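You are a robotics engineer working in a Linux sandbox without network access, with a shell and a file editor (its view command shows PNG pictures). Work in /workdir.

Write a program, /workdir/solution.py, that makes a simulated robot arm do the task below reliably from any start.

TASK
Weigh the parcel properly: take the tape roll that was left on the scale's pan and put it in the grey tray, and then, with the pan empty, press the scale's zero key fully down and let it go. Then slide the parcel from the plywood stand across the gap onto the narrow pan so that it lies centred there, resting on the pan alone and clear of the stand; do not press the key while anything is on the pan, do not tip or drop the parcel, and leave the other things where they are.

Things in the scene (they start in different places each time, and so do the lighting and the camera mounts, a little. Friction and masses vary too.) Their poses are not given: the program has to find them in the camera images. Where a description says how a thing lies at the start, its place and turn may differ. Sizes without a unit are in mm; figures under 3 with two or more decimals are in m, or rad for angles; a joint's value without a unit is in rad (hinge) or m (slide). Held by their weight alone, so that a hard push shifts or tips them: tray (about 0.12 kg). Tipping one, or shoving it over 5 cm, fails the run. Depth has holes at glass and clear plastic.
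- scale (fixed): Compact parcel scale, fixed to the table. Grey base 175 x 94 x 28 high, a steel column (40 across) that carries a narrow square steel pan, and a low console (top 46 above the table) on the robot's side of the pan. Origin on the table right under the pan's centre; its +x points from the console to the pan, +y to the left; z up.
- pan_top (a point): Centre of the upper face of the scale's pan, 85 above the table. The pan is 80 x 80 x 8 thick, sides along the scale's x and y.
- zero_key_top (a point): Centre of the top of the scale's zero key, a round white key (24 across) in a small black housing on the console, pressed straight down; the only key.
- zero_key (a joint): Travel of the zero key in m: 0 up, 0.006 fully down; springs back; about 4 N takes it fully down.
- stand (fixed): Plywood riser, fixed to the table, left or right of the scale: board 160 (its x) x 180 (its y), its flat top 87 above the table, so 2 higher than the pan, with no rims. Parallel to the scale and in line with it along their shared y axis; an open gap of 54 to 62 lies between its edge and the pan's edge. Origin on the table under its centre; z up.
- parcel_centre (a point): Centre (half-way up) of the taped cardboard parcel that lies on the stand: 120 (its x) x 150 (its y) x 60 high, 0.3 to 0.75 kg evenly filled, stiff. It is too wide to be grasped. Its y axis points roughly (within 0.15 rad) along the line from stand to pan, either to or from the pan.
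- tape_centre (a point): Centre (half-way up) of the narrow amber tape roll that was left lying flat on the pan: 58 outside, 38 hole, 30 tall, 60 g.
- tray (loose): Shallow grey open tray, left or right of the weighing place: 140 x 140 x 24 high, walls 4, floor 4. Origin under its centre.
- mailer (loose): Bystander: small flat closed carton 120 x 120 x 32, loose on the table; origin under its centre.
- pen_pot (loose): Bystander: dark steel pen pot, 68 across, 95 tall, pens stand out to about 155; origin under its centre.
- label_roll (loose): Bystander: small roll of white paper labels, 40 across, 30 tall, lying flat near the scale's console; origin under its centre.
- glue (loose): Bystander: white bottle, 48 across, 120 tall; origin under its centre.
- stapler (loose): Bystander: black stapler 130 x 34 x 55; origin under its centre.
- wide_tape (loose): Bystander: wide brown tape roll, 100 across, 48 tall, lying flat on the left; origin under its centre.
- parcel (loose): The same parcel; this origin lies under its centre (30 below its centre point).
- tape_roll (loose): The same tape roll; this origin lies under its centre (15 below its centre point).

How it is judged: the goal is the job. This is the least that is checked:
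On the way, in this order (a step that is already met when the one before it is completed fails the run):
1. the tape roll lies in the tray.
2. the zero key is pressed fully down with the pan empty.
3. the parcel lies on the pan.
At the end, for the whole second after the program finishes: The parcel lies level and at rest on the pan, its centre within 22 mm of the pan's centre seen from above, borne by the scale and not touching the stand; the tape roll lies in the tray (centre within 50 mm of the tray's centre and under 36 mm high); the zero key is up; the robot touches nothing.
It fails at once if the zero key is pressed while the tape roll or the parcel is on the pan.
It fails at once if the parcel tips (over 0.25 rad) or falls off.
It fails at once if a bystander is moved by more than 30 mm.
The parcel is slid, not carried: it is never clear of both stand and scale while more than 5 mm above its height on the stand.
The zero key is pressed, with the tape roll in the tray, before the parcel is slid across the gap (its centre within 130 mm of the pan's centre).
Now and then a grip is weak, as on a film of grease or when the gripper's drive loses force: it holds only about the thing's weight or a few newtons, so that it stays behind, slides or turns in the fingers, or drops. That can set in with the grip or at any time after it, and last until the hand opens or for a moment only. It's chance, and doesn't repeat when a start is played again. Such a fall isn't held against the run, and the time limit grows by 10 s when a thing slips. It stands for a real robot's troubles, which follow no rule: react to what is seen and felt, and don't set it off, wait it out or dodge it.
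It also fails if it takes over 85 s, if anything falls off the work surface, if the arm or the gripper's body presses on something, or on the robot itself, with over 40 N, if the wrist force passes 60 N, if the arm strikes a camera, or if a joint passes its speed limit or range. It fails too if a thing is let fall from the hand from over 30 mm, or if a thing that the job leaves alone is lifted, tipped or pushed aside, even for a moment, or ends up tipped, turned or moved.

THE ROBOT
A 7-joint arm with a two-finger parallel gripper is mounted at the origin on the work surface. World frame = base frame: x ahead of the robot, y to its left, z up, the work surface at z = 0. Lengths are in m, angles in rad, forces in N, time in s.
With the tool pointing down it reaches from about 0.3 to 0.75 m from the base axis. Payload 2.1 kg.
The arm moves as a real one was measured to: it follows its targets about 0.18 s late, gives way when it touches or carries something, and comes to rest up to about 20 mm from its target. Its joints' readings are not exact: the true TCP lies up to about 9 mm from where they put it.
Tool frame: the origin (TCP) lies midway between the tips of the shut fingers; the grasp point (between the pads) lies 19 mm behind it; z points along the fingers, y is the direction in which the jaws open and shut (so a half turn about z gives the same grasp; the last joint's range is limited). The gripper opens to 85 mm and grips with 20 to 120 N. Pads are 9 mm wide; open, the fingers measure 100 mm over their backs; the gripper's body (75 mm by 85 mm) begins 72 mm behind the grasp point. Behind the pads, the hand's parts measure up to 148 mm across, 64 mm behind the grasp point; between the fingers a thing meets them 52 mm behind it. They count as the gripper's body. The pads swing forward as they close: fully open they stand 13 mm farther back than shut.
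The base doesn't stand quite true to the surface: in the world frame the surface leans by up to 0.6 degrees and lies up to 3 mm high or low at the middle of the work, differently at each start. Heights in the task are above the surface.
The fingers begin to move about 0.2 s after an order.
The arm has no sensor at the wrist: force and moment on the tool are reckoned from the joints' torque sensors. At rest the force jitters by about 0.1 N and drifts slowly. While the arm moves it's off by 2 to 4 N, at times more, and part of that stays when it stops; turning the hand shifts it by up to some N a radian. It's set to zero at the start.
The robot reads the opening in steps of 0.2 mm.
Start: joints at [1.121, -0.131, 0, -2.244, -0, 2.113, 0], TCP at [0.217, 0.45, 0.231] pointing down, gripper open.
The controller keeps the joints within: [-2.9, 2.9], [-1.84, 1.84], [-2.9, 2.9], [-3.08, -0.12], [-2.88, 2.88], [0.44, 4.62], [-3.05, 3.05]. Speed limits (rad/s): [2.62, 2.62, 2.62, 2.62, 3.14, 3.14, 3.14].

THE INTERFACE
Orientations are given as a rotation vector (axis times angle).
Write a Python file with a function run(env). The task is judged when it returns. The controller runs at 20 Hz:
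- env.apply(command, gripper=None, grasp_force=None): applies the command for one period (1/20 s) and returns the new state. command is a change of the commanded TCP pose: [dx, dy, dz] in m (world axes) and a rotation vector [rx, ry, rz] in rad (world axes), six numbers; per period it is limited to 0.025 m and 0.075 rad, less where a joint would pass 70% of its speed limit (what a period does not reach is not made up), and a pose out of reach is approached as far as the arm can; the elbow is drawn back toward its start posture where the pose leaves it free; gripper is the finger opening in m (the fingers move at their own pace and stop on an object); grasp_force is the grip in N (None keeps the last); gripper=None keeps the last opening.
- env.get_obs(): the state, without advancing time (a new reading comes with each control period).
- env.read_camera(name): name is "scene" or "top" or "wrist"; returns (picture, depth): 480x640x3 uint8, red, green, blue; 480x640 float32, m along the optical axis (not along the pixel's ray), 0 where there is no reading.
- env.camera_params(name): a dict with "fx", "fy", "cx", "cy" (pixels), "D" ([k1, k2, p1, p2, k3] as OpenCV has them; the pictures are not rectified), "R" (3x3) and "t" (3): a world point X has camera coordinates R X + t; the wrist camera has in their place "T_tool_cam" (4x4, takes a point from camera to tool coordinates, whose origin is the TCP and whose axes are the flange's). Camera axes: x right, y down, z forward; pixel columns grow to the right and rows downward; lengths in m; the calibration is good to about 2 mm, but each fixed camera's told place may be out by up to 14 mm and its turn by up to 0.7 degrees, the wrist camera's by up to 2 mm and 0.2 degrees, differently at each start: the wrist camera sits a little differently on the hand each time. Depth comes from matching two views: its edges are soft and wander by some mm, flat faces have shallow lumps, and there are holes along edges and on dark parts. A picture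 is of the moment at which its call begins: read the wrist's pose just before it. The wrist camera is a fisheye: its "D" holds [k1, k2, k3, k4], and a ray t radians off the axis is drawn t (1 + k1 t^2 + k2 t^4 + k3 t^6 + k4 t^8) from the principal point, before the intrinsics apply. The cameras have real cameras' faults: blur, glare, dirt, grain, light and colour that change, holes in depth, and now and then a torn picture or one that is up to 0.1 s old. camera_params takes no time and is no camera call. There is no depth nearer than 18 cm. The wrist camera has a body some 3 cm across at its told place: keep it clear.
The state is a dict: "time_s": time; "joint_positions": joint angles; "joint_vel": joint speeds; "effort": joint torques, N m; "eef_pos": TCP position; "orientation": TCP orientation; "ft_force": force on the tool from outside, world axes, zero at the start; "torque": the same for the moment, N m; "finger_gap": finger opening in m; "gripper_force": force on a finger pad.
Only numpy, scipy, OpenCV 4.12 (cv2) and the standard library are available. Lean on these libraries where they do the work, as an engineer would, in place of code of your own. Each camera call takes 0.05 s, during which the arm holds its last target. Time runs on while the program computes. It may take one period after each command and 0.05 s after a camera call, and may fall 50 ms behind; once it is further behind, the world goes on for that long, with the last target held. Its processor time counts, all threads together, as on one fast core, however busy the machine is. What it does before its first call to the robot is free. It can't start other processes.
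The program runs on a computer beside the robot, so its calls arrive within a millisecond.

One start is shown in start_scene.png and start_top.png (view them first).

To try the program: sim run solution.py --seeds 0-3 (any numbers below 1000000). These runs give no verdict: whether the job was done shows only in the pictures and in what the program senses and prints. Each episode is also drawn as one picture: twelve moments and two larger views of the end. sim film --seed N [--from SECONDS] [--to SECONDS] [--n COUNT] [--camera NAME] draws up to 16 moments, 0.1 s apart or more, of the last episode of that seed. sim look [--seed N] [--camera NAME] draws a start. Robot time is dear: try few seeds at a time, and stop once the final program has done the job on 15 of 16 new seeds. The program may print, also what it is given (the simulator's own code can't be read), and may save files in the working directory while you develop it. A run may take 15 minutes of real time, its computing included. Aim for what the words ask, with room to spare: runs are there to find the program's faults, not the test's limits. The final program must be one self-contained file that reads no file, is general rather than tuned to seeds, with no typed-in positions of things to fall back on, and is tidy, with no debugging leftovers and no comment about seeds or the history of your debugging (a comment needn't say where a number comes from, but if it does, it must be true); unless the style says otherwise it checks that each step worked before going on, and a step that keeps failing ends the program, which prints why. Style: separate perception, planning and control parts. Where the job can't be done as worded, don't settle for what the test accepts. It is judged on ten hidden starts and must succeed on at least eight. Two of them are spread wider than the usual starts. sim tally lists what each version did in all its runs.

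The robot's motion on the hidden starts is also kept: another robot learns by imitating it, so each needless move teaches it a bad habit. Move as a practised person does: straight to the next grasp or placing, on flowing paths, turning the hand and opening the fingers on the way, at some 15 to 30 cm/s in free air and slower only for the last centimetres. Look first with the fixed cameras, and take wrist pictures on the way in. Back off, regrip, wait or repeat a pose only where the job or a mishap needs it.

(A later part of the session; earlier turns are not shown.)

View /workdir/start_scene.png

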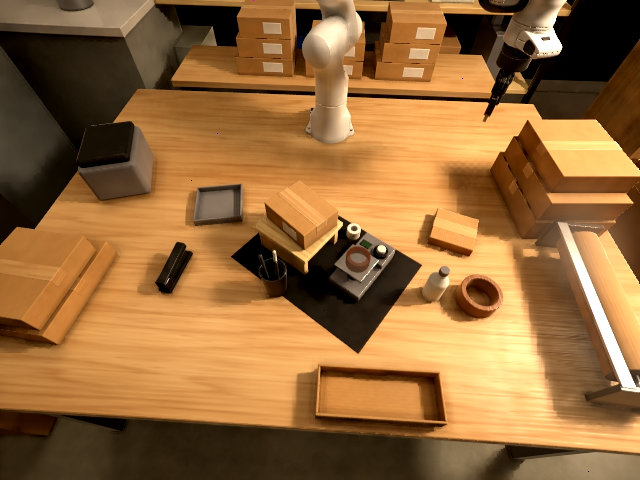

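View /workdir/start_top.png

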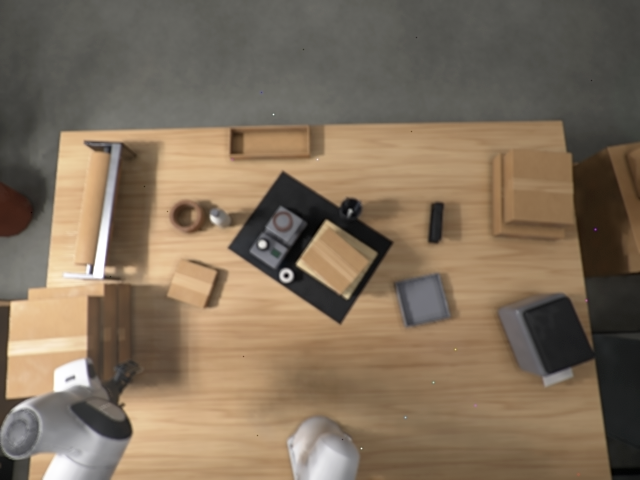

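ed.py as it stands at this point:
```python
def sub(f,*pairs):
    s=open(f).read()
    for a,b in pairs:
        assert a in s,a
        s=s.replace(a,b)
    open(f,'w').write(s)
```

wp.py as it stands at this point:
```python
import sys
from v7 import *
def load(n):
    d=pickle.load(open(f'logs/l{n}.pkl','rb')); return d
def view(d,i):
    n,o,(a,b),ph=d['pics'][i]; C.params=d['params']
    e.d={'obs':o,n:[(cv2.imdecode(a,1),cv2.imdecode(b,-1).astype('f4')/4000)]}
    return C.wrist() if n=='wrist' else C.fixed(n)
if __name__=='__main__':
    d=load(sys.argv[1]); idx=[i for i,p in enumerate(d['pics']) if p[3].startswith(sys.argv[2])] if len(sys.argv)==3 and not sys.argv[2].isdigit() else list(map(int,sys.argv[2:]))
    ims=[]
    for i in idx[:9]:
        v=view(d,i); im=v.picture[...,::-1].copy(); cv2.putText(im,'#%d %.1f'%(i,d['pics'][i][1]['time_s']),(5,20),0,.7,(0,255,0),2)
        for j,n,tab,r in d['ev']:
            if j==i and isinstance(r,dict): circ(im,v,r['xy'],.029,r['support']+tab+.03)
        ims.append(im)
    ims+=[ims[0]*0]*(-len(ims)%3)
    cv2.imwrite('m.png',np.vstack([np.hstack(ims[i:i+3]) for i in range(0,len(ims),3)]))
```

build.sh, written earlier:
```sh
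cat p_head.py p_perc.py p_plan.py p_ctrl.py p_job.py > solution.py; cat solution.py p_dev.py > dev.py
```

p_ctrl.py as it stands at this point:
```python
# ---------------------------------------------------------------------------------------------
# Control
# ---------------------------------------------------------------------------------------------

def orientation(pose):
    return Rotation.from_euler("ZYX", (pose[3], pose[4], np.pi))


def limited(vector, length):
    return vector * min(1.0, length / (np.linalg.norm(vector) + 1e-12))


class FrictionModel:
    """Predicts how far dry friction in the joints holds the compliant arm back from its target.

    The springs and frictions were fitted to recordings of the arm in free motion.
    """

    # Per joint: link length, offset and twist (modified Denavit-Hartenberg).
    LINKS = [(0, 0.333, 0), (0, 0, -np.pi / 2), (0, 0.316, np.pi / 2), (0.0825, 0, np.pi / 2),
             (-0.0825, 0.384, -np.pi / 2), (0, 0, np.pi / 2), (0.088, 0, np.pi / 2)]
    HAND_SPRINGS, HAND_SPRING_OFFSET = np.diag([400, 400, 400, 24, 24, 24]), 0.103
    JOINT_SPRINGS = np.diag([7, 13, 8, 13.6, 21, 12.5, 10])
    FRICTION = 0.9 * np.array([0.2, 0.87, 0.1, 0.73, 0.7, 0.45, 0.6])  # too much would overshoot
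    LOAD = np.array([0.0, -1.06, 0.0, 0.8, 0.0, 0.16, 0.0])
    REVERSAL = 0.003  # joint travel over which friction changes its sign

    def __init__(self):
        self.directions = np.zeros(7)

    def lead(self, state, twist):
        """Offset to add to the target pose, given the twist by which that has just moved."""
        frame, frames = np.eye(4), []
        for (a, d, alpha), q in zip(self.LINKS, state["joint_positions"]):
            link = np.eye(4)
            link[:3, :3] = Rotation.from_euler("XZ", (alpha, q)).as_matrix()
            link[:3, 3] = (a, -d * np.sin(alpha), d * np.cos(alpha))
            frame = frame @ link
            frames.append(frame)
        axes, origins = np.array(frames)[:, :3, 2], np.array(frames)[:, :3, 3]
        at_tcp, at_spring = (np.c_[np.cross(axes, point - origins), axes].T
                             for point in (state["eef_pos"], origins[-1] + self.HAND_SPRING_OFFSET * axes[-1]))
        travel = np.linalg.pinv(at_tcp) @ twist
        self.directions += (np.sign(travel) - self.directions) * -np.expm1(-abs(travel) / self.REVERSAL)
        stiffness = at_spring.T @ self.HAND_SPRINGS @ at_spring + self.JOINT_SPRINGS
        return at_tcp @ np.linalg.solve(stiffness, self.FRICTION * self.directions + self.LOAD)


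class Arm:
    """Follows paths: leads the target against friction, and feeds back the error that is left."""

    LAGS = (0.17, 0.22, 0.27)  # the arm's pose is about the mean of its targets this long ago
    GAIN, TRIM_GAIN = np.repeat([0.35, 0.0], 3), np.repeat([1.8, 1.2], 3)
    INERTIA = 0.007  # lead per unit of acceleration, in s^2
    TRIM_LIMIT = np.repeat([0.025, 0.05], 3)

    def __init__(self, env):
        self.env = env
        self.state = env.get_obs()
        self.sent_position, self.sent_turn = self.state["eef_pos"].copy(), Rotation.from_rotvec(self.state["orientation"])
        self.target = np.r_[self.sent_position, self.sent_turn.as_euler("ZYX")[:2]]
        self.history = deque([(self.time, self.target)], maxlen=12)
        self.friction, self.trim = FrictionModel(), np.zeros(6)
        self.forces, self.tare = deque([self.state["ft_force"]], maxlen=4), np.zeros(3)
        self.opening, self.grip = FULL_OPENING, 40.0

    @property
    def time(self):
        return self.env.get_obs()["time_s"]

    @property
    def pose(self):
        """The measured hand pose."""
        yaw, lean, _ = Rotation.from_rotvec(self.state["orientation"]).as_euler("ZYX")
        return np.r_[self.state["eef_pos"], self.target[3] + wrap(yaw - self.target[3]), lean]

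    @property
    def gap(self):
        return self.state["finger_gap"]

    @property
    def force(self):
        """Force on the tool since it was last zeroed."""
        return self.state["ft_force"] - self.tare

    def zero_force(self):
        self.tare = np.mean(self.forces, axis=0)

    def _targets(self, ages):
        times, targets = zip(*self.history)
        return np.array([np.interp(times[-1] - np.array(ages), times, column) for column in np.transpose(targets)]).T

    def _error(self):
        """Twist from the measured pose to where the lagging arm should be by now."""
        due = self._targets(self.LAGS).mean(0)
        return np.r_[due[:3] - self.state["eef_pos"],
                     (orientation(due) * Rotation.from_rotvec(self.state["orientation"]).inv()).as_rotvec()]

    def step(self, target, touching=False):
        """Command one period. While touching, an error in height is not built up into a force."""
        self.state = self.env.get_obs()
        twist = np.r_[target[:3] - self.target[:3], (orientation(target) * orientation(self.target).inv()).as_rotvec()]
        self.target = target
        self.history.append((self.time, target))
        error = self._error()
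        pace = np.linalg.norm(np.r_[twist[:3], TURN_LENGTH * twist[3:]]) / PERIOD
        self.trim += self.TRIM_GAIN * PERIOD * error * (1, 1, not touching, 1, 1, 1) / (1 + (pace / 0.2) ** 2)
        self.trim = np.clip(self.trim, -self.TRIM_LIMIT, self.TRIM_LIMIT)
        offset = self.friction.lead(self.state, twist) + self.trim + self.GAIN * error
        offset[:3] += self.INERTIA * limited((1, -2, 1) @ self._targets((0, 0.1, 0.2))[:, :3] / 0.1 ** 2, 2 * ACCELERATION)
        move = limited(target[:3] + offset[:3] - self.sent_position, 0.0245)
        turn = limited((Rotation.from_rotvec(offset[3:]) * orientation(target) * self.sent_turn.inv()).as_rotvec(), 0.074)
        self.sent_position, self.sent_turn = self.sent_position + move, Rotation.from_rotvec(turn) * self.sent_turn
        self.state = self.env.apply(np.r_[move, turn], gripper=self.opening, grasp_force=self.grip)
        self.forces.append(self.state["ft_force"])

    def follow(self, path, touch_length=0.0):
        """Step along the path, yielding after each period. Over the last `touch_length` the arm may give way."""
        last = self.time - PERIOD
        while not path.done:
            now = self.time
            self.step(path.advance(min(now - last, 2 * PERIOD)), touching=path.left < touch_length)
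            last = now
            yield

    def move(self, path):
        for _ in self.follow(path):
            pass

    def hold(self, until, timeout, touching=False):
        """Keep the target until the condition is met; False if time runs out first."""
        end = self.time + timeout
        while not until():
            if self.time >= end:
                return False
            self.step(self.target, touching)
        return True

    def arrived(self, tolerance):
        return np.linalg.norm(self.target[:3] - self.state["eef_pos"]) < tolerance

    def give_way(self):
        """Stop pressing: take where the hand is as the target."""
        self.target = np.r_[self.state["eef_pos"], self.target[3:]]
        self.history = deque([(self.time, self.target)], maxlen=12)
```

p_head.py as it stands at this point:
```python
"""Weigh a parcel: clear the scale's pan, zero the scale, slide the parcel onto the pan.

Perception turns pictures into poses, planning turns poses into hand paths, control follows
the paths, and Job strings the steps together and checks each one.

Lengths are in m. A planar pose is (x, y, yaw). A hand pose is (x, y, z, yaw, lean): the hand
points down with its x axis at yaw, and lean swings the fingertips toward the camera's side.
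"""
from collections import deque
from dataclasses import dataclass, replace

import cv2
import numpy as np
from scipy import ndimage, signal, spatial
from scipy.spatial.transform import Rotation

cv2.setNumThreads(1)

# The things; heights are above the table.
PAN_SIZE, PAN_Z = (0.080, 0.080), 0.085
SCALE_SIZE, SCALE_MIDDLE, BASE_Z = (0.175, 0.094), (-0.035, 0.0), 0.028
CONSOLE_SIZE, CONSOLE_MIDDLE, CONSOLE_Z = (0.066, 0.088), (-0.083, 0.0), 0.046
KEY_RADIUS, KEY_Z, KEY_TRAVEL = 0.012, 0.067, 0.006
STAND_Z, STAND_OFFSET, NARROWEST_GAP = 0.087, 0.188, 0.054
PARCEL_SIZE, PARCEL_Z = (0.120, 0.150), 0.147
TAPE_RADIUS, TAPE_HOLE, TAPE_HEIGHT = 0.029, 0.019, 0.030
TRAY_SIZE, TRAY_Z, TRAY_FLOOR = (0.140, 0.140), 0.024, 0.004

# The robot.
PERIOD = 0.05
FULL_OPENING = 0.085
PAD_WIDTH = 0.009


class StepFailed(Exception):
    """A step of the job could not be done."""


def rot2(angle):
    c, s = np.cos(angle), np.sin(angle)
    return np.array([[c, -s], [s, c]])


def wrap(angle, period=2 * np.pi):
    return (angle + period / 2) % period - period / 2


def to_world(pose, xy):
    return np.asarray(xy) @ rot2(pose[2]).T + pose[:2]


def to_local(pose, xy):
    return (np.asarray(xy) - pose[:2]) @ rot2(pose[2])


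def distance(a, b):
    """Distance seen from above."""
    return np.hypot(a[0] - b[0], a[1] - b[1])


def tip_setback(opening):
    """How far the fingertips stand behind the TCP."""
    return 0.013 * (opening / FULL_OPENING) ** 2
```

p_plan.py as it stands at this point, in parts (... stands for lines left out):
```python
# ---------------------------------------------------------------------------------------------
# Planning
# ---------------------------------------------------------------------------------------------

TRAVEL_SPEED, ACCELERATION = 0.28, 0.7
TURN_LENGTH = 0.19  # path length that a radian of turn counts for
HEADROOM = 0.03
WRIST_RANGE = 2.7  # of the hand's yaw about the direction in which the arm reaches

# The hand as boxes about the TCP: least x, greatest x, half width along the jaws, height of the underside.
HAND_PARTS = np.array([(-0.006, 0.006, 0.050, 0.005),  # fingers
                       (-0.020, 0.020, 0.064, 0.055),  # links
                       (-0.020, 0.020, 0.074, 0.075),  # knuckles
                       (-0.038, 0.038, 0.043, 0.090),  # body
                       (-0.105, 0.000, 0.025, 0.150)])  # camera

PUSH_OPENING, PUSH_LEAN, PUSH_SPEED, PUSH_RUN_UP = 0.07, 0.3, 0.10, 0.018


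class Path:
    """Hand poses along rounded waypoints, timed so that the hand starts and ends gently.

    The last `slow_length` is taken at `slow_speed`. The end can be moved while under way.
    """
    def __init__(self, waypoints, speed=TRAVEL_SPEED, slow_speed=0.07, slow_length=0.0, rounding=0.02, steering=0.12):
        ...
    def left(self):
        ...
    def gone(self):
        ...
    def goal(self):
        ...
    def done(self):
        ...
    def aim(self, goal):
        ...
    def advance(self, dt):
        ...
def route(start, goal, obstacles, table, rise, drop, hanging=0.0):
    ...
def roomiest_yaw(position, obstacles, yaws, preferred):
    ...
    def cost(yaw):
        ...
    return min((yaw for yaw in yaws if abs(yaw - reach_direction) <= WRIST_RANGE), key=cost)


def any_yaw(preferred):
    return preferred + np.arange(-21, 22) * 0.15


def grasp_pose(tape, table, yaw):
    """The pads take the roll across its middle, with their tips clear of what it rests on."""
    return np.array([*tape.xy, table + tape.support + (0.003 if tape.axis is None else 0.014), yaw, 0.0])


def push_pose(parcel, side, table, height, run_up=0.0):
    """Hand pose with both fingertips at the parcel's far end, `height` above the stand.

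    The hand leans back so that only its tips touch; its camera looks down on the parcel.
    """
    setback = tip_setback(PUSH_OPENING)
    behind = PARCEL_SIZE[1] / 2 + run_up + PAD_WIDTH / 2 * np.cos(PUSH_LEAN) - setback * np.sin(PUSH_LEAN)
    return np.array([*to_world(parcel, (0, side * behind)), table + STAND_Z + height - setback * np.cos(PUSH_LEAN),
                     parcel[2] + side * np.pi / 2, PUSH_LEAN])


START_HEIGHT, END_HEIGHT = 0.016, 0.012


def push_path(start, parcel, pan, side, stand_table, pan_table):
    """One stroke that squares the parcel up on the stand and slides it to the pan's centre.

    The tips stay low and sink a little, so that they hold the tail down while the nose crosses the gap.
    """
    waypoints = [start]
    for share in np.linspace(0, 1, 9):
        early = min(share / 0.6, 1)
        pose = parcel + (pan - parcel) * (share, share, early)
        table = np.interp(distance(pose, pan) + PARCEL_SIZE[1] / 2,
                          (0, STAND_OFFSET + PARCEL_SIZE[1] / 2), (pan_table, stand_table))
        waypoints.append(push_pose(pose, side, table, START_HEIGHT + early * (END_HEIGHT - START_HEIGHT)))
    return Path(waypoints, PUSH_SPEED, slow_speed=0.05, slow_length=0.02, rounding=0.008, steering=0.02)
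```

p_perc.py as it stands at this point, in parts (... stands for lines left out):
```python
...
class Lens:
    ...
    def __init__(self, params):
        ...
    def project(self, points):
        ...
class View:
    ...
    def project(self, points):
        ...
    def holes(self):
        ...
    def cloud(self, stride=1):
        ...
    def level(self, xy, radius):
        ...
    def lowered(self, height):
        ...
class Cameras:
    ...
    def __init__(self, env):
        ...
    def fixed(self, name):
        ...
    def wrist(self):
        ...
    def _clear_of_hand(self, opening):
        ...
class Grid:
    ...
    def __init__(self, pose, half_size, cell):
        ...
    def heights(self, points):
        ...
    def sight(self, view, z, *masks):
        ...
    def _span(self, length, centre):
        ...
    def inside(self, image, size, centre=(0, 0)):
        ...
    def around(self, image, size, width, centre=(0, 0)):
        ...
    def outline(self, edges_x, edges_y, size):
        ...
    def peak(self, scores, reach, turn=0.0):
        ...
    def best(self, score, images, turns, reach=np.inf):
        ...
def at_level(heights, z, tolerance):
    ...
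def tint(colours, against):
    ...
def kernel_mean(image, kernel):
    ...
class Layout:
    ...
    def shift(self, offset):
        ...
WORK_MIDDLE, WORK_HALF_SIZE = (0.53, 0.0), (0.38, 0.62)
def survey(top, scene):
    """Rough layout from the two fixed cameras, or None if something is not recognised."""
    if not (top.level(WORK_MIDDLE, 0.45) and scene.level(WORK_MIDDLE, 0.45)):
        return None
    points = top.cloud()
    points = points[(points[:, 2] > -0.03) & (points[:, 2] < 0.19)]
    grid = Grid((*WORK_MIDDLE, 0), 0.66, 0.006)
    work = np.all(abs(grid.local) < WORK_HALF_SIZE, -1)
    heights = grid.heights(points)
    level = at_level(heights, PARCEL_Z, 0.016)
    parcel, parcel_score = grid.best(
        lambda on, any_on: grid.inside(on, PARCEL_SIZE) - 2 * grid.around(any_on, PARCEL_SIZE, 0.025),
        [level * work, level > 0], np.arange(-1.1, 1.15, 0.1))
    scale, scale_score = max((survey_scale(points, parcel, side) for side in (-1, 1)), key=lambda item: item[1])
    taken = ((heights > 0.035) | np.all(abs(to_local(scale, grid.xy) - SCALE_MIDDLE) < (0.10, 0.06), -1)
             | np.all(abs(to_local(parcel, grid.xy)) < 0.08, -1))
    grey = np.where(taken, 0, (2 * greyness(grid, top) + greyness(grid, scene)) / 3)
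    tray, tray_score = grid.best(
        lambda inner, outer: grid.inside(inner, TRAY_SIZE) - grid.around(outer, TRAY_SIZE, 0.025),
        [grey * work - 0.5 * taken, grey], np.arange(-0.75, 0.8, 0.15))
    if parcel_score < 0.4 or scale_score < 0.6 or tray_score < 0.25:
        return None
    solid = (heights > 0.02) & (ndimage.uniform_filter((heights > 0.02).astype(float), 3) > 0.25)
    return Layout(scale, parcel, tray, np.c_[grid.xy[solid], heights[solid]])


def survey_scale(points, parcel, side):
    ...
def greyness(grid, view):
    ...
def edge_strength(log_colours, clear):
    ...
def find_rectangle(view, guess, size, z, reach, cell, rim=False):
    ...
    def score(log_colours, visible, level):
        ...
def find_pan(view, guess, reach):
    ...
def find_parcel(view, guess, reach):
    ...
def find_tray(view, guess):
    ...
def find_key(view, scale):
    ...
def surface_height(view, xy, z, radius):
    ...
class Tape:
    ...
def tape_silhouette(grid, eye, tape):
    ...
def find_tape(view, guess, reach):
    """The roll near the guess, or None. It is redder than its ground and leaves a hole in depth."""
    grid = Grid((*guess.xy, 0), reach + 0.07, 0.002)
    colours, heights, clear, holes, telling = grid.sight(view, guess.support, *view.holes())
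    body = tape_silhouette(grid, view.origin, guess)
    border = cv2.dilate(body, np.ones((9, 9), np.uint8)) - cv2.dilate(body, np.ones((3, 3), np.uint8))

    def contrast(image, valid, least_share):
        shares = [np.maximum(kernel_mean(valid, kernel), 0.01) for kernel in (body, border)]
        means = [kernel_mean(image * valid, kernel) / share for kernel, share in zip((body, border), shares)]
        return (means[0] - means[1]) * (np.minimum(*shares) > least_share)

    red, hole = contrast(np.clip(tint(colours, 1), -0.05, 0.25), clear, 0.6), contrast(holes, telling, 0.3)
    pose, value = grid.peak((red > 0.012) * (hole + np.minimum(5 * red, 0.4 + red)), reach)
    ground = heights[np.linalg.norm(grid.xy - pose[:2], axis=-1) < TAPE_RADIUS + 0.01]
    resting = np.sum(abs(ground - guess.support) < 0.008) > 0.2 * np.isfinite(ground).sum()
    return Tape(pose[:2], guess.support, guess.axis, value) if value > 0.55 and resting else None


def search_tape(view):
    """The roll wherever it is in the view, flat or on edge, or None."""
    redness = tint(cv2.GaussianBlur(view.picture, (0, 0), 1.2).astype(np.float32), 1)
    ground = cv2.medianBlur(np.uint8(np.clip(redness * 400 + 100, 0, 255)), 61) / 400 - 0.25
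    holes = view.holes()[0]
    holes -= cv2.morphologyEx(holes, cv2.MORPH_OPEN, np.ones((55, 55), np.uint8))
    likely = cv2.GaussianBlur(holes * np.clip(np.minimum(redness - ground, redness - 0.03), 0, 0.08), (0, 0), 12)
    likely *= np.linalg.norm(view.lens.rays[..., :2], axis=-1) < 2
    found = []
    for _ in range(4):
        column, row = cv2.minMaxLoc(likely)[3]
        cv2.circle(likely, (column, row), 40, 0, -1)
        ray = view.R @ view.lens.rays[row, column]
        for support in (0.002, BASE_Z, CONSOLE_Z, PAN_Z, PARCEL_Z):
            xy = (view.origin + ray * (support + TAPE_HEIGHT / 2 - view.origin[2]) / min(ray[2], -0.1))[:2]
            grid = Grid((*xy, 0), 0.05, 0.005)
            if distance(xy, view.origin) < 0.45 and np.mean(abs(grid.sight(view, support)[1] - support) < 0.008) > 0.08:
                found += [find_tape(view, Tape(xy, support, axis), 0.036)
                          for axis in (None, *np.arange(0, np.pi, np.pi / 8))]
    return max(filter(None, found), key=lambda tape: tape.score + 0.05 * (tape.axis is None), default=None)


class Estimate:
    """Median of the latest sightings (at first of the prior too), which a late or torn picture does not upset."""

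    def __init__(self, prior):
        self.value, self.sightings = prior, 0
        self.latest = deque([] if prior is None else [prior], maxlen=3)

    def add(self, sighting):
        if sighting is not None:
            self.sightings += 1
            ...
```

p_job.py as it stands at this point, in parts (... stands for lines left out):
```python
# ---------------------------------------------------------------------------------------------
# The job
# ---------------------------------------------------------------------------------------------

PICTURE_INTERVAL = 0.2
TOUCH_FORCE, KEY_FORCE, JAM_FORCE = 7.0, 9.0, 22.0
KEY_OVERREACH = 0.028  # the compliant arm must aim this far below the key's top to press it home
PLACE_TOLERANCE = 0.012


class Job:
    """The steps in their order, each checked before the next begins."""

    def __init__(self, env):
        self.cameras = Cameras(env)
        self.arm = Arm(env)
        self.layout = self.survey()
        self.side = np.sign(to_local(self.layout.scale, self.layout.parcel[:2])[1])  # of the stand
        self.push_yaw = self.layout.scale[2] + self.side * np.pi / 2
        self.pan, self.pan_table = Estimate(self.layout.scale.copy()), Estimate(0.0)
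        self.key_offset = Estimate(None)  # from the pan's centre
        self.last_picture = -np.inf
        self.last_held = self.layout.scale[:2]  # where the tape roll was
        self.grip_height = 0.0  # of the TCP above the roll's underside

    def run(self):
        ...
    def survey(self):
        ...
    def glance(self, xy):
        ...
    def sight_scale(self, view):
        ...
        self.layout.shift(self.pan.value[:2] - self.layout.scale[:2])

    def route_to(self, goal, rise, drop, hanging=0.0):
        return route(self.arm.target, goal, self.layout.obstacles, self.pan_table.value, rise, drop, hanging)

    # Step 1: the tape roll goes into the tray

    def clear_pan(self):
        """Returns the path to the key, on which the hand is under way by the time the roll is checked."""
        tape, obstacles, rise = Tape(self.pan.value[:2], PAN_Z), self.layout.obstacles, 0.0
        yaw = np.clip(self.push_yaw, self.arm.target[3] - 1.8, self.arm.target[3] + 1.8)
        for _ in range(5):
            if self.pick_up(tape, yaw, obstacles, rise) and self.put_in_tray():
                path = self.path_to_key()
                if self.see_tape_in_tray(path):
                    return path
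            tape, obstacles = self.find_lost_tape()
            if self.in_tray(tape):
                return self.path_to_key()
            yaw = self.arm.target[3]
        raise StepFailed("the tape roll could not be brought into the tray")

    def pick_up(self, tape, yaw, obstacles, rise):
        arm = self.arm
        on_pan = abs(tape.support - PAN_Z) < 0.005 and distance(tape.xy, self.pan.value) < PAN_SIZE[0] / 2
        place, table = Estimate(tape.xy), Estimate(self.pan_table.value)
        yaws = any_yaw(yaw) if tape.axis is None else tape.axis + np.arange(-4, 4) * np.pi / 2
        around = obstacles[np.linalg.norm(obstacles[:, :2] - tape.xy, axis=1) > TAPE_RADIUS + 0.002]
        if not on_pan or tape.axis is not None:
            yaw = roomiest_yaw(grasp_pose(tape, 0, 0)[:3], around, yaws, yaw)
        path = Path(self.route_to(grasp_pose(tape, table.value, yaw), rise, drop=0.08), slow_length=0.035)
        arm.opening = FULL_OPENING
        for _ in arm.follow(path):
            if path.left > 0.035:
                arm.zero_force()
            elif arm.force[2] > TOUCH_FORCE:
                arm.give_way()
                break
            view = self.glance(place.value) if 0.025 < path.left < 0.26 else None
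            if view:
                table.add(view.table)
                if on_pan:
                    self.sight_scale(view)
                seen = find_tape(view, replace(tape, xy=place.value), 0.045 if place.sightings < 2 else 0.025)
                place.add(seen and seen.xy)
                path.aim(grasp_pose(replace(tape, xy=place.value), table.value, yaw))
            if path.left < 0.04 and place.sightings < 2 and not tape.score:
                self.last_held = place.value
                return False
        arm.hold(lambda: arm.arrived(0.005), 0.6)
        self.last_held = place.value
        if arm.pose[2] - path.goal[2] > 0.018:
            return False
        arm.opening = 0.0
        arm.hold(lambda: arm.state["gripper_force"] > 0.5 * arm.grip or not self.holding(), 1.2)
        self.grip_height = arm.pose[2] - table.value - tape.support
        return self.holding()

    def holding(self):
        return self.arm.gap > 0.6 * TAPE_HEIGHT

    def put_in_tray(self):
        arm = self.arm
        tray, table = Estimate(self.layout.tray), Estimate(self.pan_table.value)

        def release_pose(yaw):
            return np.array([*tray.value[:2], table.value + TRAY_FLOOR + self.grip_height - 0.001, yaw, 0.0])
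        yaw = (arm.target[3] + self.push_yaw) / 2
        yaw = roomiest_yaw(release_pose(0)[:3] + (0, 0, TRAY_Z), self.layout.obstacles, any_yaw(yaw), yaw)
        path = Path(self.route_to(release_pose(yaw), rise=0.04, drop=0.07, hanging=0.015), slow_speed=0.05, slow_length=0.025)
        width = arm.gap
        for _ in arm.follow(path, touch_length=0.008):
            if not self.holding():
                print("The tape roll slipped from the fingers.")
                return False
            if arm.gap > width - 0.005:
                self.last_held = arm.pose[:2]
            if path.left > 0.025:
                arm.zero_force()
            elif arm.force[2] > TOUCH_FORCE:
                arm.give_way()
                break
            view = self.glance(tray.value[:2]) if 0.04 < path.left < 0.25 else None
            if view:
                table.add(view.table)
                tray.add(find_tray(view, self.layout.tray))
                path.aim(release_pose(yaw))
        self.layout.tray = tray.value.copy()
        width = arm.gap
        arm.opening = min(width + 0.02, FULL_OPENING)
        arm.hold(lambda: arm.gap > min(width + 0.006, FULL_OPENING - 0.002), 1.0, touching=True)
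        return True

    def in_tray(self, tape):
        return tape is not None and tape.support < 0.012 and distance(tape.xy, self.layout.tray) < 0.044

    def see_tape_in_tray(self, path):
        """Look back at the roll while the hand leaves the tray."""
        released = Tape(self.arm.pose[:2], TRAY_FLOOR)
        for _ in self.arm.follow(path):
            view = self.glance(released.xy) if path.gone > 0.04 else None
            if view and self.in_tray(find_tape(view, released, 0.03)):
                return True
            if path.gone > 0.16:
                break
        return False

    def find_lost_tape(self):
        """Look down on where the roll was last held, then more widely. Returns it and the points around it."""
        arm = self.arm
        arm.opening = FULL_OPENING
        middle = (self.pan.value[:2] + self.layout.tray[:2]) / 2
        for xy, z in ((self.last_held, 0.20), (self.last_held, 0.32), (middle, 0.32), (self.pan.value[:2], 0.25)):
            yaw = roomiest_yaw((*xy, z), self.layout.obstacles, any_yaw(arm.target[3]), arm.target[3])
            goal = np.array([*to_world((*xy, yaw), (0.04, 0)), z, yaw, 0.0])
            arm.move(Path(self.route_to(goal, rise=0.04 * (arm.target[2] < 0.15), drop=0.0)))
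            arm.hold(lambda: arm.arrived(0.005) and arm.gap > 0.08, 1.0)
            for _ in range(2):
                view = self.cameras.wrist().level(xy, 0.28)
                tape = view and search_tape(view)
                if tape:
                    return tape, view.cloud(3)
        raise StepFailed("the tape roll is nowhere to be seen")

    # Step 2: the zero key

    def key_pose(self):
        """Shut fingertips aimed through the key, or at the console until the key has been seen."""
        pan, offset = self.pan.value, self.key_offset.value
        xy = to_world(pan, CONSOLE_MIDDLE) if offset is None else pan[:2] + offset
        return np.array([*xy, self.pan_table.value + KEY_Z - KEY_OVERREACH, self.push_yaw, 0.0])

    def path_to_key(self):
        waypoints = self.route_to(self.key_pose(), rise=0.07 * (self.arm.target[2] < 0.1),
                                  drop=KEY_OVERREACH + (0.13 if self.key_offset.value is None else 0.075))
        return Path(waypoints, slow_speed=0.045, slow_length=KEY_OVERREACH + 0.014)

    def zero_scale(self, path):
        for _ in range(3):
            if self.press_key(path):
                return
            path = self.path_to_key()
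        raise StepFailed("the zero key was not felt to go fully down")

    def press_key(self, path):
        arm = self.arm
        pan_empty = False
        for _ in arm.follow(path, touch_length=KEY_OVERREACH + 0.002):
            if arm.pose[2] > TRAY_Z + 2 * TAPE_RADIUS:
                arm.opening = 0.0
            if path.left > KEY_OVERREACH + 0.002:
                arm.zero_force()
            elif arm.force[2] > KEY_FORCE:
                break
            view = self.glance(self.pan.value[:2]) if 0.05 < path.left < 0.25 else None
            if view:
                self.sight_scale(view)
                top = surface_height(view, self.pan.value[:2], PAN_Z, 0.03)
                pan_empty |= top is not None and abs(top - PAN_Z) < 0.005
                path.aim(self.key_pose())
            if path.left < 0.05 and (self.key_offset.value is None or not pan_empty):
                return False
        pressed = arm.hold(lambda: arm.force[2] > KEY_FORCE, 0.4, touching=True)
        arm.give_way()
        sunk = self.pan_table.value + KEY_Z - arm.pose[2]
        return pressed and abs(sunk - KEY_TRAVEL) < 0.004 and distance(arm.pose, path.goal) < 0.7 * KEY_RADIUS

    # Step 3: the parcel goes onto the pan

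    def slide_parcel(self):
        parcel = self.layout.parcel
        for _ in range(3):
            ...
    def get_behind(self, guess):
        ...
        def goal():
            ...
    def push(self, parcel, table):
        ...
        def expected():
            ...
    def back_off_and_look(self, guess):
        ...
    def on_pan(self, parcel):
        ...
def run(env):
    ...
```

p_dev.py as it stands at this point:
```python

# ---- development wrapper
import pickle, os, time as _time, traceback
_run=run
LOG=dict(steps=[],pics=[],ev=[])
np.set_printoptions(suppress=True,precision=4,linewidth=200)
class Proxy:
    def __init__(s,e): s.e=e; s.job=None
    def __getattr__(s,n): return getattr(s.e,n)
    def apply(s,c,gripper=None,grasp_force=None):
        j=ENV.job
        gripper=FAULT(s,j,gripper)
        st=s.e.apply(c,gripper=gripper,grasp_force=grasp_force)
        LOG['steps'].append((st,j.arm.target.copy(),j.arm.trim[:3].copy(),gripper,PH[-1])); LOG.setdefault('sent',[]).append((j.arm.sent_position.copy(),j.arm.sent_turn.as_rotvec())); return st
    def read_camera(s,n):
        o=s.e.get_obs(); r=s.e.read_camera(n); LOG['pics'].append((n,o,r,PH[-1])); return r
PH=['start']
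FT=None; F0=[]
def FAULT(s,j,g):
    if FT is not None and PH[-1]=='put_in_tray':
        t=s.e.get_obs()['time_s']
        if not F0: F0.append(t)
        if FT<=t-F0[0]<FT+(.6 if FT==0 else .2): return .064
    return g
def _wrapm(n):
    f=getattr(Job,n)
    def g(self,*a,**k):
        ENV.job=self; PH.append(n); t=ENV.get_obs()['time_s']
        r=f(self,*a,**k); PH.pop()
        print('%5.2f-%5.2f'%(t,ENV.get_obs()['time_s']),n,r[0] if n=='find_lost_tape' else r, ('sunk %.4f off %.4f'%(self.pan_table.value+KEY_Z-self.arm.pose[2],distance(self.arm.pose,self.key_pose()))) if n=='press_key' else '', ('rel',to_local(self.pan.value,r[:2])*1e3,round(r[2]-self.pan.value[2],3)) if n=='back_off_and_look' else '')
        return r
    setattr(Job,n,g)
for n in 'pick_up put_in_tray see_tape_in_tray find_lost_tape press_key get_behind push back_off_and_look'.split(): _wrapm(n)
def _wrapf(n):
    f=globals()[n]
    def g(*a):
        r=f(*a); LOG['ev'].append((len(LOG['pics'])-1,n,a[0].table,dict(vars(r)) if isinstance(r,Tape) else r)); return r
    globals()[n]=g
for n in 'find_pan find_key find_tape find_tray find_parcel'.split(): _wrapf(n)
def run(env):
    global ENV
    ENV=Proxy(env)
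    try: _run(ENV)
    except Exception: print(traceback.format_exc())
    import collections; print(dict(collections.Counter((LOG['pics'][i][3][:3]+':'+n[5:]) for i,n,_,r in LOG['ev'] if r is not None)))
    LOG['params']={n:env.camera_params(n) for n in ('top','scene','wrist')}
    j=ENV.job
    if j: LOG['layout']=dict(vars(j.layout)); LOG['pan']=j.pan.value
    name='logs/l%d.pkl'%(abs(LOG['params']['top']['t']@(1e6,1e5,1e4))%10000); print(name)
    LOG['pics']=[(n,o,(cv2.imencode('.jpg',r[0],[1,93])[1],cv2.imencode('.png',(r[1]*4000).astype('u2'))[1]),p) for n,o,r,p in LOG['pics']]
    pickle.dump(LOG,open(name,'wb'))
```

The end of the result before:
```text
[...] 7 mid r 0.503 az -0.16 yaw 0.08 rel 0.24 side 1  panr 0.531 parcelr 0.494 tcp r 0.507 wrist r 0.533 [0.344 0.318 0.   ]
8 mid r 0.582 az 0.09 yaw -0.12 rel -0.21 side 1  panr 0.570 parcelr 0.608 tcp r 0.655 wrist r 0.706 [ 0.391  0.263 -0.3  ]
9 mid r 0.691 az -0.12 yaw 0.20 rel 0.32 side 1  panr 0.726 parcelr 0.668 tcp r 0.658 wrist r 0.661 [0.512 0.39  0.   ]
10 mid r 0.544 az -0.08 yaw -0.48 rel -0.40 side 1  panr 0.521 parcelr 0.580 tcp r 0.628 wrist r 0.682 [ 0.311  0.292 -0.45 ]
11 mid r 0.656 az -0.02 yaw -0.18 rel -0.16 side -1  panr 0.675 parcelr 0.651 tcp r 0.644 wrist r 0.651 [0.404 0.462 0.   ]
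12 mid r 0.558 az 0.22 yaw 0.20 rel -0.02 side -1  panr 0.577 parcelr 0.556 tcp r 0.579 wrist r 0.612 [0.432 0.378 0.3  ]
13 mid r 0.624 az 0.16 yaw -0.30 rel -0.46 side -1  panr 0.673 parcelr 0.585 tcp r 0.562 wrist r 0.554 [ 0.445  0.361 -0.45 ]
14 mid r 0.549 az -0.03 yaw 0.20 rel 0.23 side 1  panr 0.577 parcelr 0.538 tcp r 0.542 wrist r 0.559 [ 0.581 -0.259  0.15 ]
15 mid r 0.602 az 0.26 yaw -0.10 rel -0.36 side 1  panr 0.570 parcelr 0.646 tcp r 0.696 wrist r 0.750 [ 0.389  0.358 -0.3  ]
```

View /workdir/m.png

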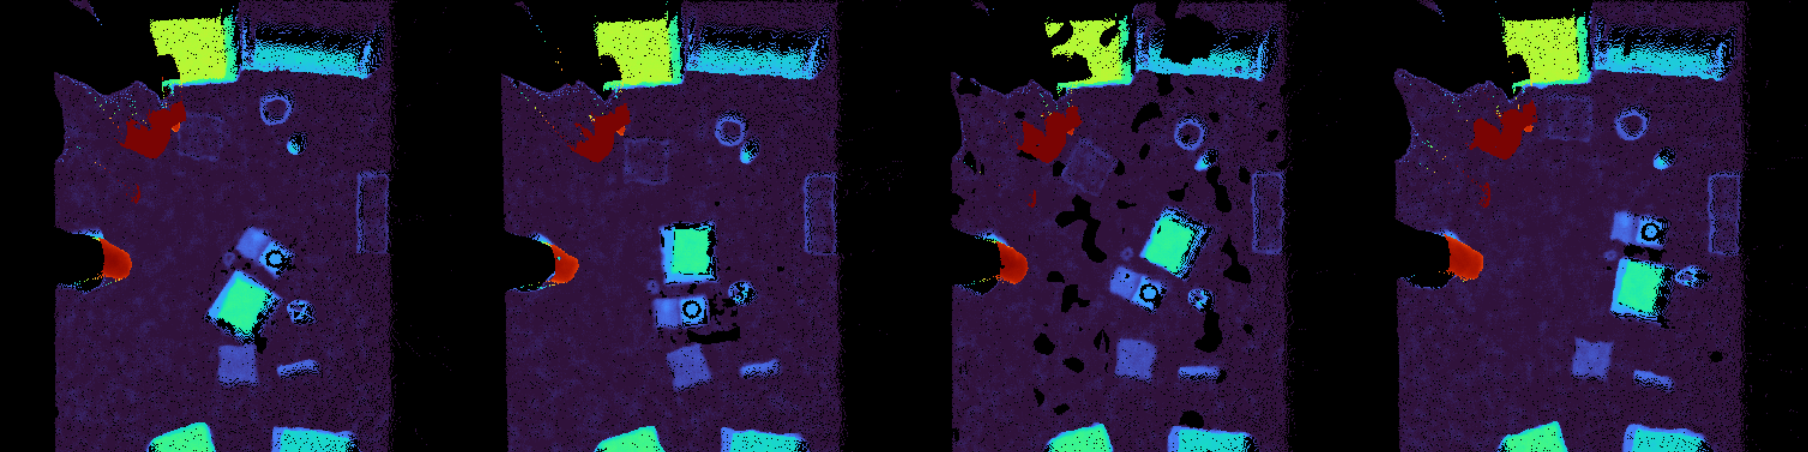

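```bash
cd /workdir; python3 - <<'E'
from ed import sub
sub('p_ctrl.py',('''def orientation(pose):
    return Rotation.from_euler("ZYX", (pose[3], pose[4], np.pi))


''',''))
sub('p_head.py',("PAD_WIDTH = 0.009\n","PAD_WIDTH = 0.009\nHAND_LENGTH = 0.298  # from the wrist to the TCP\nREACH = (0.2, 0.82)  # least and greatest distance from the base at which a thing is picked up\n"))
sub('p_plan.py',("0.07, 0.3, 0.10, 0.018\n",'''0.07, 0.22, 0.10, 0.018
PUSH_HEIGHTS = (0.016, 0.012)  # of the fingertips above the stand, at the stroke's start and end


def orientation(pose):
    """The hand's rotation. Where the wrist would be near the end of its reach, the hand also tips outward."""
    plain = Rotation.from_euler("ZYX", (pose[3], pose[4], np.pi))
    x, y = pose[:2] - HAND_LENGTH * plain.as_matrix()[:2, 2]
    reach = np.hypot(x, y)
    tip = np.clip((reach - EASY_REACH) / HAND_LENGTH, 0, 0.4)
    return Rotation.from_rotvec(np.array([y, -x, 0]) * tip / reach) * plain
'''),("START_HEIGHT, END_HEIGHT = 0.016, 0.012\n\n\n",""),("START_HEIGHT + early * (END_HEIGHT - START_HEIGHT)","np.interp(early, (0, 1), PUSH_HEIGHTS)"),
("HEADROOM = 0.03\n","HEADROOM = 0.03\nEASY_REACH = 0.765  # of the wrist from the base axis\n"),
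('''    return np.array([*to_world(parcel, (0, side * behind)), table + STAND_Z + height - setback * np.cos(PUSH_LEAN),
                     parcel[2] + side * np.pi / 2, PUSH_LEAN])
''','''    pose = np.array([*to_world(parcel, (0, side * behind)), 0, parcel[2] + side * np.pi / 2, PUSH_LEAN])
    _, jaw_slope, finger_slope = orientation(pose).as_matrix()[2]
    pose[2] = table + STAND_Z + height + setback * finger_slope + abs(jaw_slope) * PUSH_OPENING / 2
    return pose
'''),
('''def grasp_pose(tape, table, yaw):
    """The pads take the roll across its middle, with their tips clear of what it rests on."""
    return np.array([*tape.xy, table + tape.support + (0.003 if tape.axis is None else 0.014), yaw, 0.0])
''','''def grasp_height(tape):
    """Of the TCP above the roll's support: the pads take the roll's middle, their tips clear of the support."""
    return 0.004 if tape.axis is None else 0.014


def grasp_yaw(tape, obstacles, preferred):
    """Any yaw suits a roll that lies flat; one on edge is taken along or across its axis."""
    yaws = any_yaw(preferred) if tape.axis is None else tape.axis + np.arange(-4, 4) * np.pi / 2
    others = obstacles[np.linalg.norm(obstacles[:, :2] - tape.xy, axis=1) > TAPE_RADIUS]
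    return roomiest_yaw((*tape.xy, tape.support + grasp_height(tape)), others, yaws, preferred)
'''))
s=open('p_perc.py').read()
a=s.index("def search_tape"); b=s.index("class Estimate")
s=s[:a]+'''def search_tape(view):
    """The roll wherever it is in the view and within the arm's reach, flat or on edge, or None."""
    redness = tint(cv2.GaussianBlur(view.picture, (0, 0), 1.2).astype(np.float32), 1)
    redder = cv2.morphologyEx(cv2.blur(redness, (3, 3)), cv2.MORPH_TOPHAT, np.ones((41, 41), np.uint8))
    holes = view.holes()[0]
    wide_holes = cv2.dilate(cv2.morphologyEx(holes, cv2.MORPH_OPEN, np.ones((55, 55), np.uint8)), np.ones((25, 25)))
    likely = cv2.GaussianBlur((holes > wide_holes) * np.clip(redder - 0.02, 0, 0.05), (0, 0), 12)
    rays = view.lens.rays @ view.R.T.astype(np.float32)
    rays = rays[..., :2] / np.maximum(-rays[..., 2:], 0.1)  # sideways per unit of descent
    found = []
    likely[np.linalg.norm(rays, axis=-1) > 1.4] = 0
    for _ in range(6):
        column, row = cv2.minMaxLoc(likely)[3]
        cv2.circle(likely, (column, row), 30, 0, -1)
        for support in (TRAY_FLOOR / 2, BASE_Z, CONSOLE_Z, PAN_Z, PARCEL_Z):
            xy = view.origin[:2] + rays[row, column] * (view.origin[2] - support - TAPE_HEIGHT / 2)
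            ground = Grid((*xy, 0), 0.05, 0.005).sight(view, support)[1]
            if REACH[0] < np.hypot(*xy) < REACH[1] and np.mean(abs(ground - support) < 0.008) > 0.08:
                for axis in (None, *np.arange(0, np.pi, np.pi / 6)):
                    tape = find_tape(view, Tape(xy, support, axis), 0.036)
                    if tape and axis is None and tape.score > 1.0:
                        return tape
                    found.append(tape)
    return max(filter(None, found), key=lambda tape: tape.score + 0.1 * (tape.axis is None), default=None)


'''+s[b:]
open('p_perc.py','w').write(s)
sub('p_perc.py',("(points[:, 2] < 0.19)]","(points[:, 2] < 0.23)]  # the arm itself is higher"),("np.arange(-1.1, 1.15, 0.1)","np.arange(-1.3, 1.35, 0.1)"),
("    return Tape(pose[:2], guess.support, guess.axis, value) if value > 0.55 and resting else None","    sure = value > (0.55 if guess.axis is None else 0.85)  # a shadow in depth can pass for a roll on edge\n    return Tape(pose[:2], guess.support, guess.axis, value) if sure and resting else None"))

s=open('p_job.py').read()
a=s.index("    def clear_pan"); b=s.index("    # Step 2")
s=s[:a]+'''    def clear_pan(self):
        """Returns the path to the key, on which the hand is under way by the time the roll is checked."""
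        tape, start_yaw = Tape(self.pan.value[:2], PAN_Z), self.arm.target[3]
        yaw = np.clip(self.push_yaw, start_yaw - FIRST_TURN, start_yaw + FIRST_TURN)
        for _ in range(5):
            if tape.axis is None and self.within_tray_walls(tape):
                placed = self.slide_to_tray_middle(tape, yaw)
            else:
                placed = self.pick_up(tape, yaw) and self.put_in_tray()
            if placed:
                path = self.path_to_key()
                if self.see_tape_in_tray(path):
                    return path
            tape, surroundings = self.find_lost_tape()
            if self.well_in_tray(tape):
                return self.path_to_key()
            yaw = grasp_yaw(tape, surroundings, self.arm.target[3])
        raise StepFailed("the tape roll could not be brought into the tray")

    def within_tray_walls(self, tape):
        inside = np.all(abs(to_local(self.layout.tray, tape.xy)) < TRAY_SIZE[0] / 2 - TAPE_HOLE)
        return inside and tape.support < TRAY_Z / 2

    def well_in_tray(self, tape):
        return self.within_tray_walls(tape) and distance(tape.xy, self.layout.tray) < 0.041

    def reach_for(self, tape, yaw, height):
        """Come down on the roll, guided by the wrist camera, until the TCP is `height` above its support.

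        Returns the height reached, or None if the roll is not there or something is in the way.
        """
        arm = self.arm
        on_pan = tape.support == PAN_Z and distance(tape.xy, self.pan.value) < PAN_SIZE[0] / 2
        place, table = Estimate(tape.xy), Estimate(self.pan_table.value)

        def goal():
            return np.array([*place.value, table.value + tape.support + height, yaw, 0.0])
        path = Path(self.route_to(goal(), rise=0.0, drop=0.08), slow_length=0.035)
        for _ in arm.follow(path):
            self.tape_last_at = place.value
            if path.left > 0.1:
                arm.zero_force()
            elif arm.force[2] > (TOUCH_FORCE if path.left < 0.03 else 2 * TOUCH_FORCE):
                arm.give_way()
                break
            view = self.glance(place.value) if 0.025 < path.left < 0.26 else None
            if view:
                table.add(view.table)
                if on_pan:
                    self.sight_scale(view)
                seen = find_tape(view, replace(tape, xy=place.value), 0.045 if place.sightings < 2 else 0.025)
                place.add(seen and seen.xy)
                path.aim(goal())
            if path.left < 0.04 and place.sightings < (1 if tape.score else 2):
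                return None
        arm.hold(lambda: arm.arrived(0.005), 0.6)
        return table.value + tape.support if arm.pose[2] - goal()[2] < 0.016 else None

    def pick_up(self, tape, yaw):
        arm = self.arm
        arm.opening = FULL_OPENING
        support = self.reach_for(tape, yaw, grasp_height(tape))
        if support is None:
            return False
        arm.opening = 0.0
        arm.hold(lambda: arm.state["gripper_force"] > 0.5 * arm.grip or not self.holding(), 1.0)
        self.grip_height = arm.pose[2] - support
        return self.holding()

    def holding(self):
        """A weak grip shows no force, so only fingers that are nearly shut count as empty."""
        arm = self.arm
        return arm.gap > TAPE_HEIGHT * 0.6 or (arm.gap > 0.005 and arm.state["gripper_force"] > 5)

    def put_in_tray(self):
        arm = self.arm
        tray, table = Estimate(self.layout.tray), Estimate(self.pan_table.value)
        yaw = (arm.target[3] + self.push_yaw) / 2
        yaw = roomiest_yaw((*tray.value[:2], TRAY_Z + 0.005), self.layout.obstacles, any_yaw(yaw), yaw)

        def goal():
            return np.array([*tray.value[:2], table.value + TRAY_FLOOR + self.grip_height, yaw, 0.0])
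        path = Path(self.route_to(goal(), rise=0.045, drop=0.07, hanging=0.015), slow_speed=0.05, slow_length=0.025)
        width = arm.gap
        for _ in arm.follow(path, touch_length=0.008):
            if not self.holding():
                print("The tape roll slipped from the fingers.")
                return False
            if arm.gap > width - 0.005:
                self.tape_last_at = arm.target[:2]
            if path.left > 0.025:
                arm.zero_force()
            elif arm.force[2] > TOUCH_FORCE:
                arm.give_way()
                break
            view = self.glance(tray.value[:2]) if 0.04 < path.left < 0.25 else None
            if view:
                table.add(view.table)
                tray.add(find_tray(view, self.layout.tray))
                path.aim(goal())
        self.layout.tray = tray.value.copy()
        arm.opening = min(arm.gap + 0.02, FULL_OPENING)
        arm.hold(lambda: arm.gap > arm.opening - 0.014, 1.0, touching=True)
        return True

    def slide_to_tray_middle(self, tape, yaw):
        """A roll that fell into a corner leaves no room for a grasp: draw it out with shut fingers in its hole."""
        arm = self.arm
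        arm.opening = 0.0
        if self.reach_for(tape, yaw, 0.012) is None:
            return False
        arm.move(Path([arm.target, (*self.layout.tray[:2], *arm.target[2:])], speed=0.08))
        return True

    def see_tape_in_tray(self, path):
        """Look back at the roll while the hand leaves the tray."""
        released = Tape(self.arm.target[:2], TRAY_FLOOR)
        self.tape_last_at = released.xy
        for _ in self.arm.follow(path):
            view = self.glance(released.xy) if path.gone > 0.04 else None
            tape = view and find_tape(view, released, 0.03)
            if tape and self.well_in_tray(tape):
                return True
            if path.gone > 0.18:
                break
        return False

    def find_lost_tape(self):
        """Look down on where the roll last was, then more widely. Returns it and the points around it."""
        arm = self.arm
        arm.opening = FULL_OPENING
        pan, tray, last = self.pan.value[:2], self.layout.tray[:2], self.tape_last_at
        for xy, z, turn in ((last, 0.21, 0), (last, 0.32, np.pi / 2), (tray, 0.32, 0), (pan, 0.28, 0)):
            yaw = arm.target[3] + turn * np.sign(np.arctan2(xy[1], xy[0]) - arm.target[3])
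            yaw = roomiest_yaw((*xy, z), self.layout.obstacles, any_yaw(yaw), yaw)
            spot = limited(to_world((*xy, yaw), (0.07, 0)), EASY_REACH - 0.06)
            spot *= max(1, 0.3 / np.hypot(*spot))
            arm.move(Path(self.route_to(np.array([*spot, z, yaw, 0.0]), rise=0.04 * (arm.target[2] < 0.12), drop=0.0)))
            arm.hold(lambda: arm.arrived(0.005) and arm.gap > FULL_OPENING - 0.005, 1.0)
            found = self.watch_for_tape(xy)
            if found:
                return found
        raise StepFailed("the tape roll is nowhere to be seen within reach")

    def watch_for_tape(self, xy):
        """The roll, once two pictures show it in one place, and the points around it; None if it is not in view."""
        earlier, misses = None, 0
        for _ in range(12):
            view = self.cameras.wrist().level(xy, 0.28)
            tape = view and search_tape(view)
            if tape and earlier and distance(tape.xy, earlier.xy) < 0.006:
                tray = find_tray(view, self.layout.tray)
                self.layout.tray = self.layout.tray if tray is None else tray
                return tape, view.cloud(3)
            earlier, misses = tape or earlier, misses + (tape is None)
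            if misses >= 2 + bool(earlier):
                break
        return None

'''+s[b:]
open('p_job.py','w').write(s)
sub('p_job.py',("self.last_held = self.layout.scale[:2]  # where the tape roll was","self.tape_last_at = self.pan.value[:2]"),("START_HEIGHT","PUSH_HEIGHTS[0]"),
("Returns the height reached, or","Returns the support's world height, or"),
("PICTURE_INTERVAL = 0.2\n","PICTURE_INTERVAL = 0.2\nFIRST_TURN = 1.8  # as far as the hand turns toward its pushing yaw on the way to the tape roll\n"),
("        pan_empty = False\n","        tape_sightings = 0\n"),
('''                top = surface_height(view, self.pan.value[:2], PAN_Z, 0.03)
                pan_empty |= top is not None and abs(top - PAN_Z) < 0.005
''','''                tape_sightings += find_tape(view, Tape(self.pan.value[:2], PAN_Z), 0.03) is not None
'''),
("            if path.left < 0.05 and (self.key_offset.value is None or not pan_empty):\n","            if tape_sightings > 1:\n                raise StepFailed(\"the pan is not empty\")\n            if path.left < 0.05 and self.key_offset.value is None:\n"),
("abs(sunk - KEY_TRAVEL) < 0.004","KEY_TRAVEL - 0.004 < sunk < KEY_TRAVEL + 0.008"))
sub('p_dev.py',("'pick_up put","'slide_to_tray_middle pick_up put"))
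E
sh build.sh; cat > v10.py <<'E'
from wp import *
import glob
for n in (6341,6690,2813,7203,9381,7951):
    d=load(n); print(n)
    for i,p in enumerate(d['pics']):
        if p[0]!='wrist' or not(p[3].startswith('find') or i%5==0): continue
        v=view(d,i); 
        if not v.level(p[1]['eef_pos'][:2],.28): continue
        t=time.time(); r=search_tape(v); print('  ',i,p[3][:6],r and (r.xy,r.support,r.axis,round(r.score,2)),round(time.time()-t,2))
E
OMP_NUM_THREADS=1 python3 v10.py
```

```text
6341
   5 pick_u (array([0.683, 0.068]), 0.085, None, 1.25) 0.14
   10 put_in (array([0.501, 0.331]), 0.002, None, 0.59) 0.41
   13 find_l (array([0.443, 0.486]), 0.002, None, 0.6) 0.11
   14 find_l (array([0.442, 0.486]), 0.002, None, 0.59) 0.11
   15 pick_u (array([0.445, 0.487]), 0.002, None, 0.67) 0.15
   20 pick_u (array([0.444, 0.488]), 0.002, None, 0.94) 0.35
   21 find_l (array([0.445, 0.487]), 0.002, None, 0.8) 0.57
   25 pick_u (array([0.444, 0.486]), 0.002, None, 0.7) 0.12
   28 find_l (array([0.443, 0.483]), 0.002, None, 0.94) 0.42
   30 pick_u (array([0.442, 0.483]), 0.002, None, 0.99) 0.45
   34 find_l (array([0.445, 0.487]), 0.002, None, 0.68) 0.19
   35 pick_u (array([0.448, 0.489]), 0.002, None, 0.76) 0.45
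   40 pick_u (array([0.444, 0.495]), 0.002, None, 1.03) 0.32
   41 find_l (array([0.492, 0.404]), 0.002, None, 0.8) 0.67
6690
   5 pick_u (array([ 0.573, -0.039]), 0.085, None, 1.06) 0.13
   10 find_l (array([0.185, 0.24 ]), 0.002, None, 1.16) 0.05
   15 pick_u (array([0.175, 0.254]), 0.002, None, 1.1) 0.05
   20 put_in (array([0.32, 0.28]), 0.002, np.float64(1.0471975511965976), 1.04) 0.45
   25 press_ None 1.08
   30 press_ None 1.34
   35 get_be (array([0.401, 0.266]), 0.002, None, 1.21) 0.04
   40 push (array([0.403, 0.268]), 0.002, None, 1.0) 0.13
   45 back_o None 0.74
2813
   5 pick_u (array([ 0.693, -0.192]), 0.085, None, 1.07) 0.21
   8 find_l (array([0.463, 0.202]), 0.002, None, 0.84) 0.28
   10 pick_u (array([0.465, 0.201]), 0.002, None, 0.78) 0.32
   15 put_in (array([0.46 , 0.215]), 0.002, None, 0.95) 0.5
   20 see_ta (array([0.502, 0.396]), 0.002, None, 0.9) 0.62
   25 press_ None 0.47
   30 get_be None 0.04
   35 push None 0.12
   40 back_o None 0.04
7203
   5 pick_u (array([0.548, 0.05 ]), 0.085, None, 1.1) 0.13
   9 find_l (array([0.548, 0.048]), 0.085, None, 1.1) 0.14
   10 pick_u (array([0.549, 0.048]), 0.085, None, 1.14) 0.15
   15 put_in (array([0.529, 0.16 ]), 0.002, np.float64(1.5707963267948966), 0.95) 0.51
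   20 see_ta (array([0.483, 0.414]), 0.002, None, 1.41) 0.04
   25 press_ (array([0.478, 0.406]), 0.002, None, 0.79) 0.69
   30 get_be None 1.02
   35 push None 0.62
   40 back_o (array([0.478, 0.402]), 0.002, None, 1.09) 0.26
9381
   5 pick_u (array([ 0.499, -0.172]), 0.085, None, 1.03) 0.23
   10 put_in None 0.56
   15 press_ None 0.77
   20 get_be None 1.28
   25 push None 0.44
   30 push None 0.69
7951
   5 pick_u (array([0.637, 0.218]), 0.085, None, 1.2) 0.21
   10 put_in (array([0.635, 0.082]), 0.085, None, 0.63) 0.7
   15 press_ None 0.94
   20 get_be None 0.77
   25 push None 0.37
   30 push None 0.12
```

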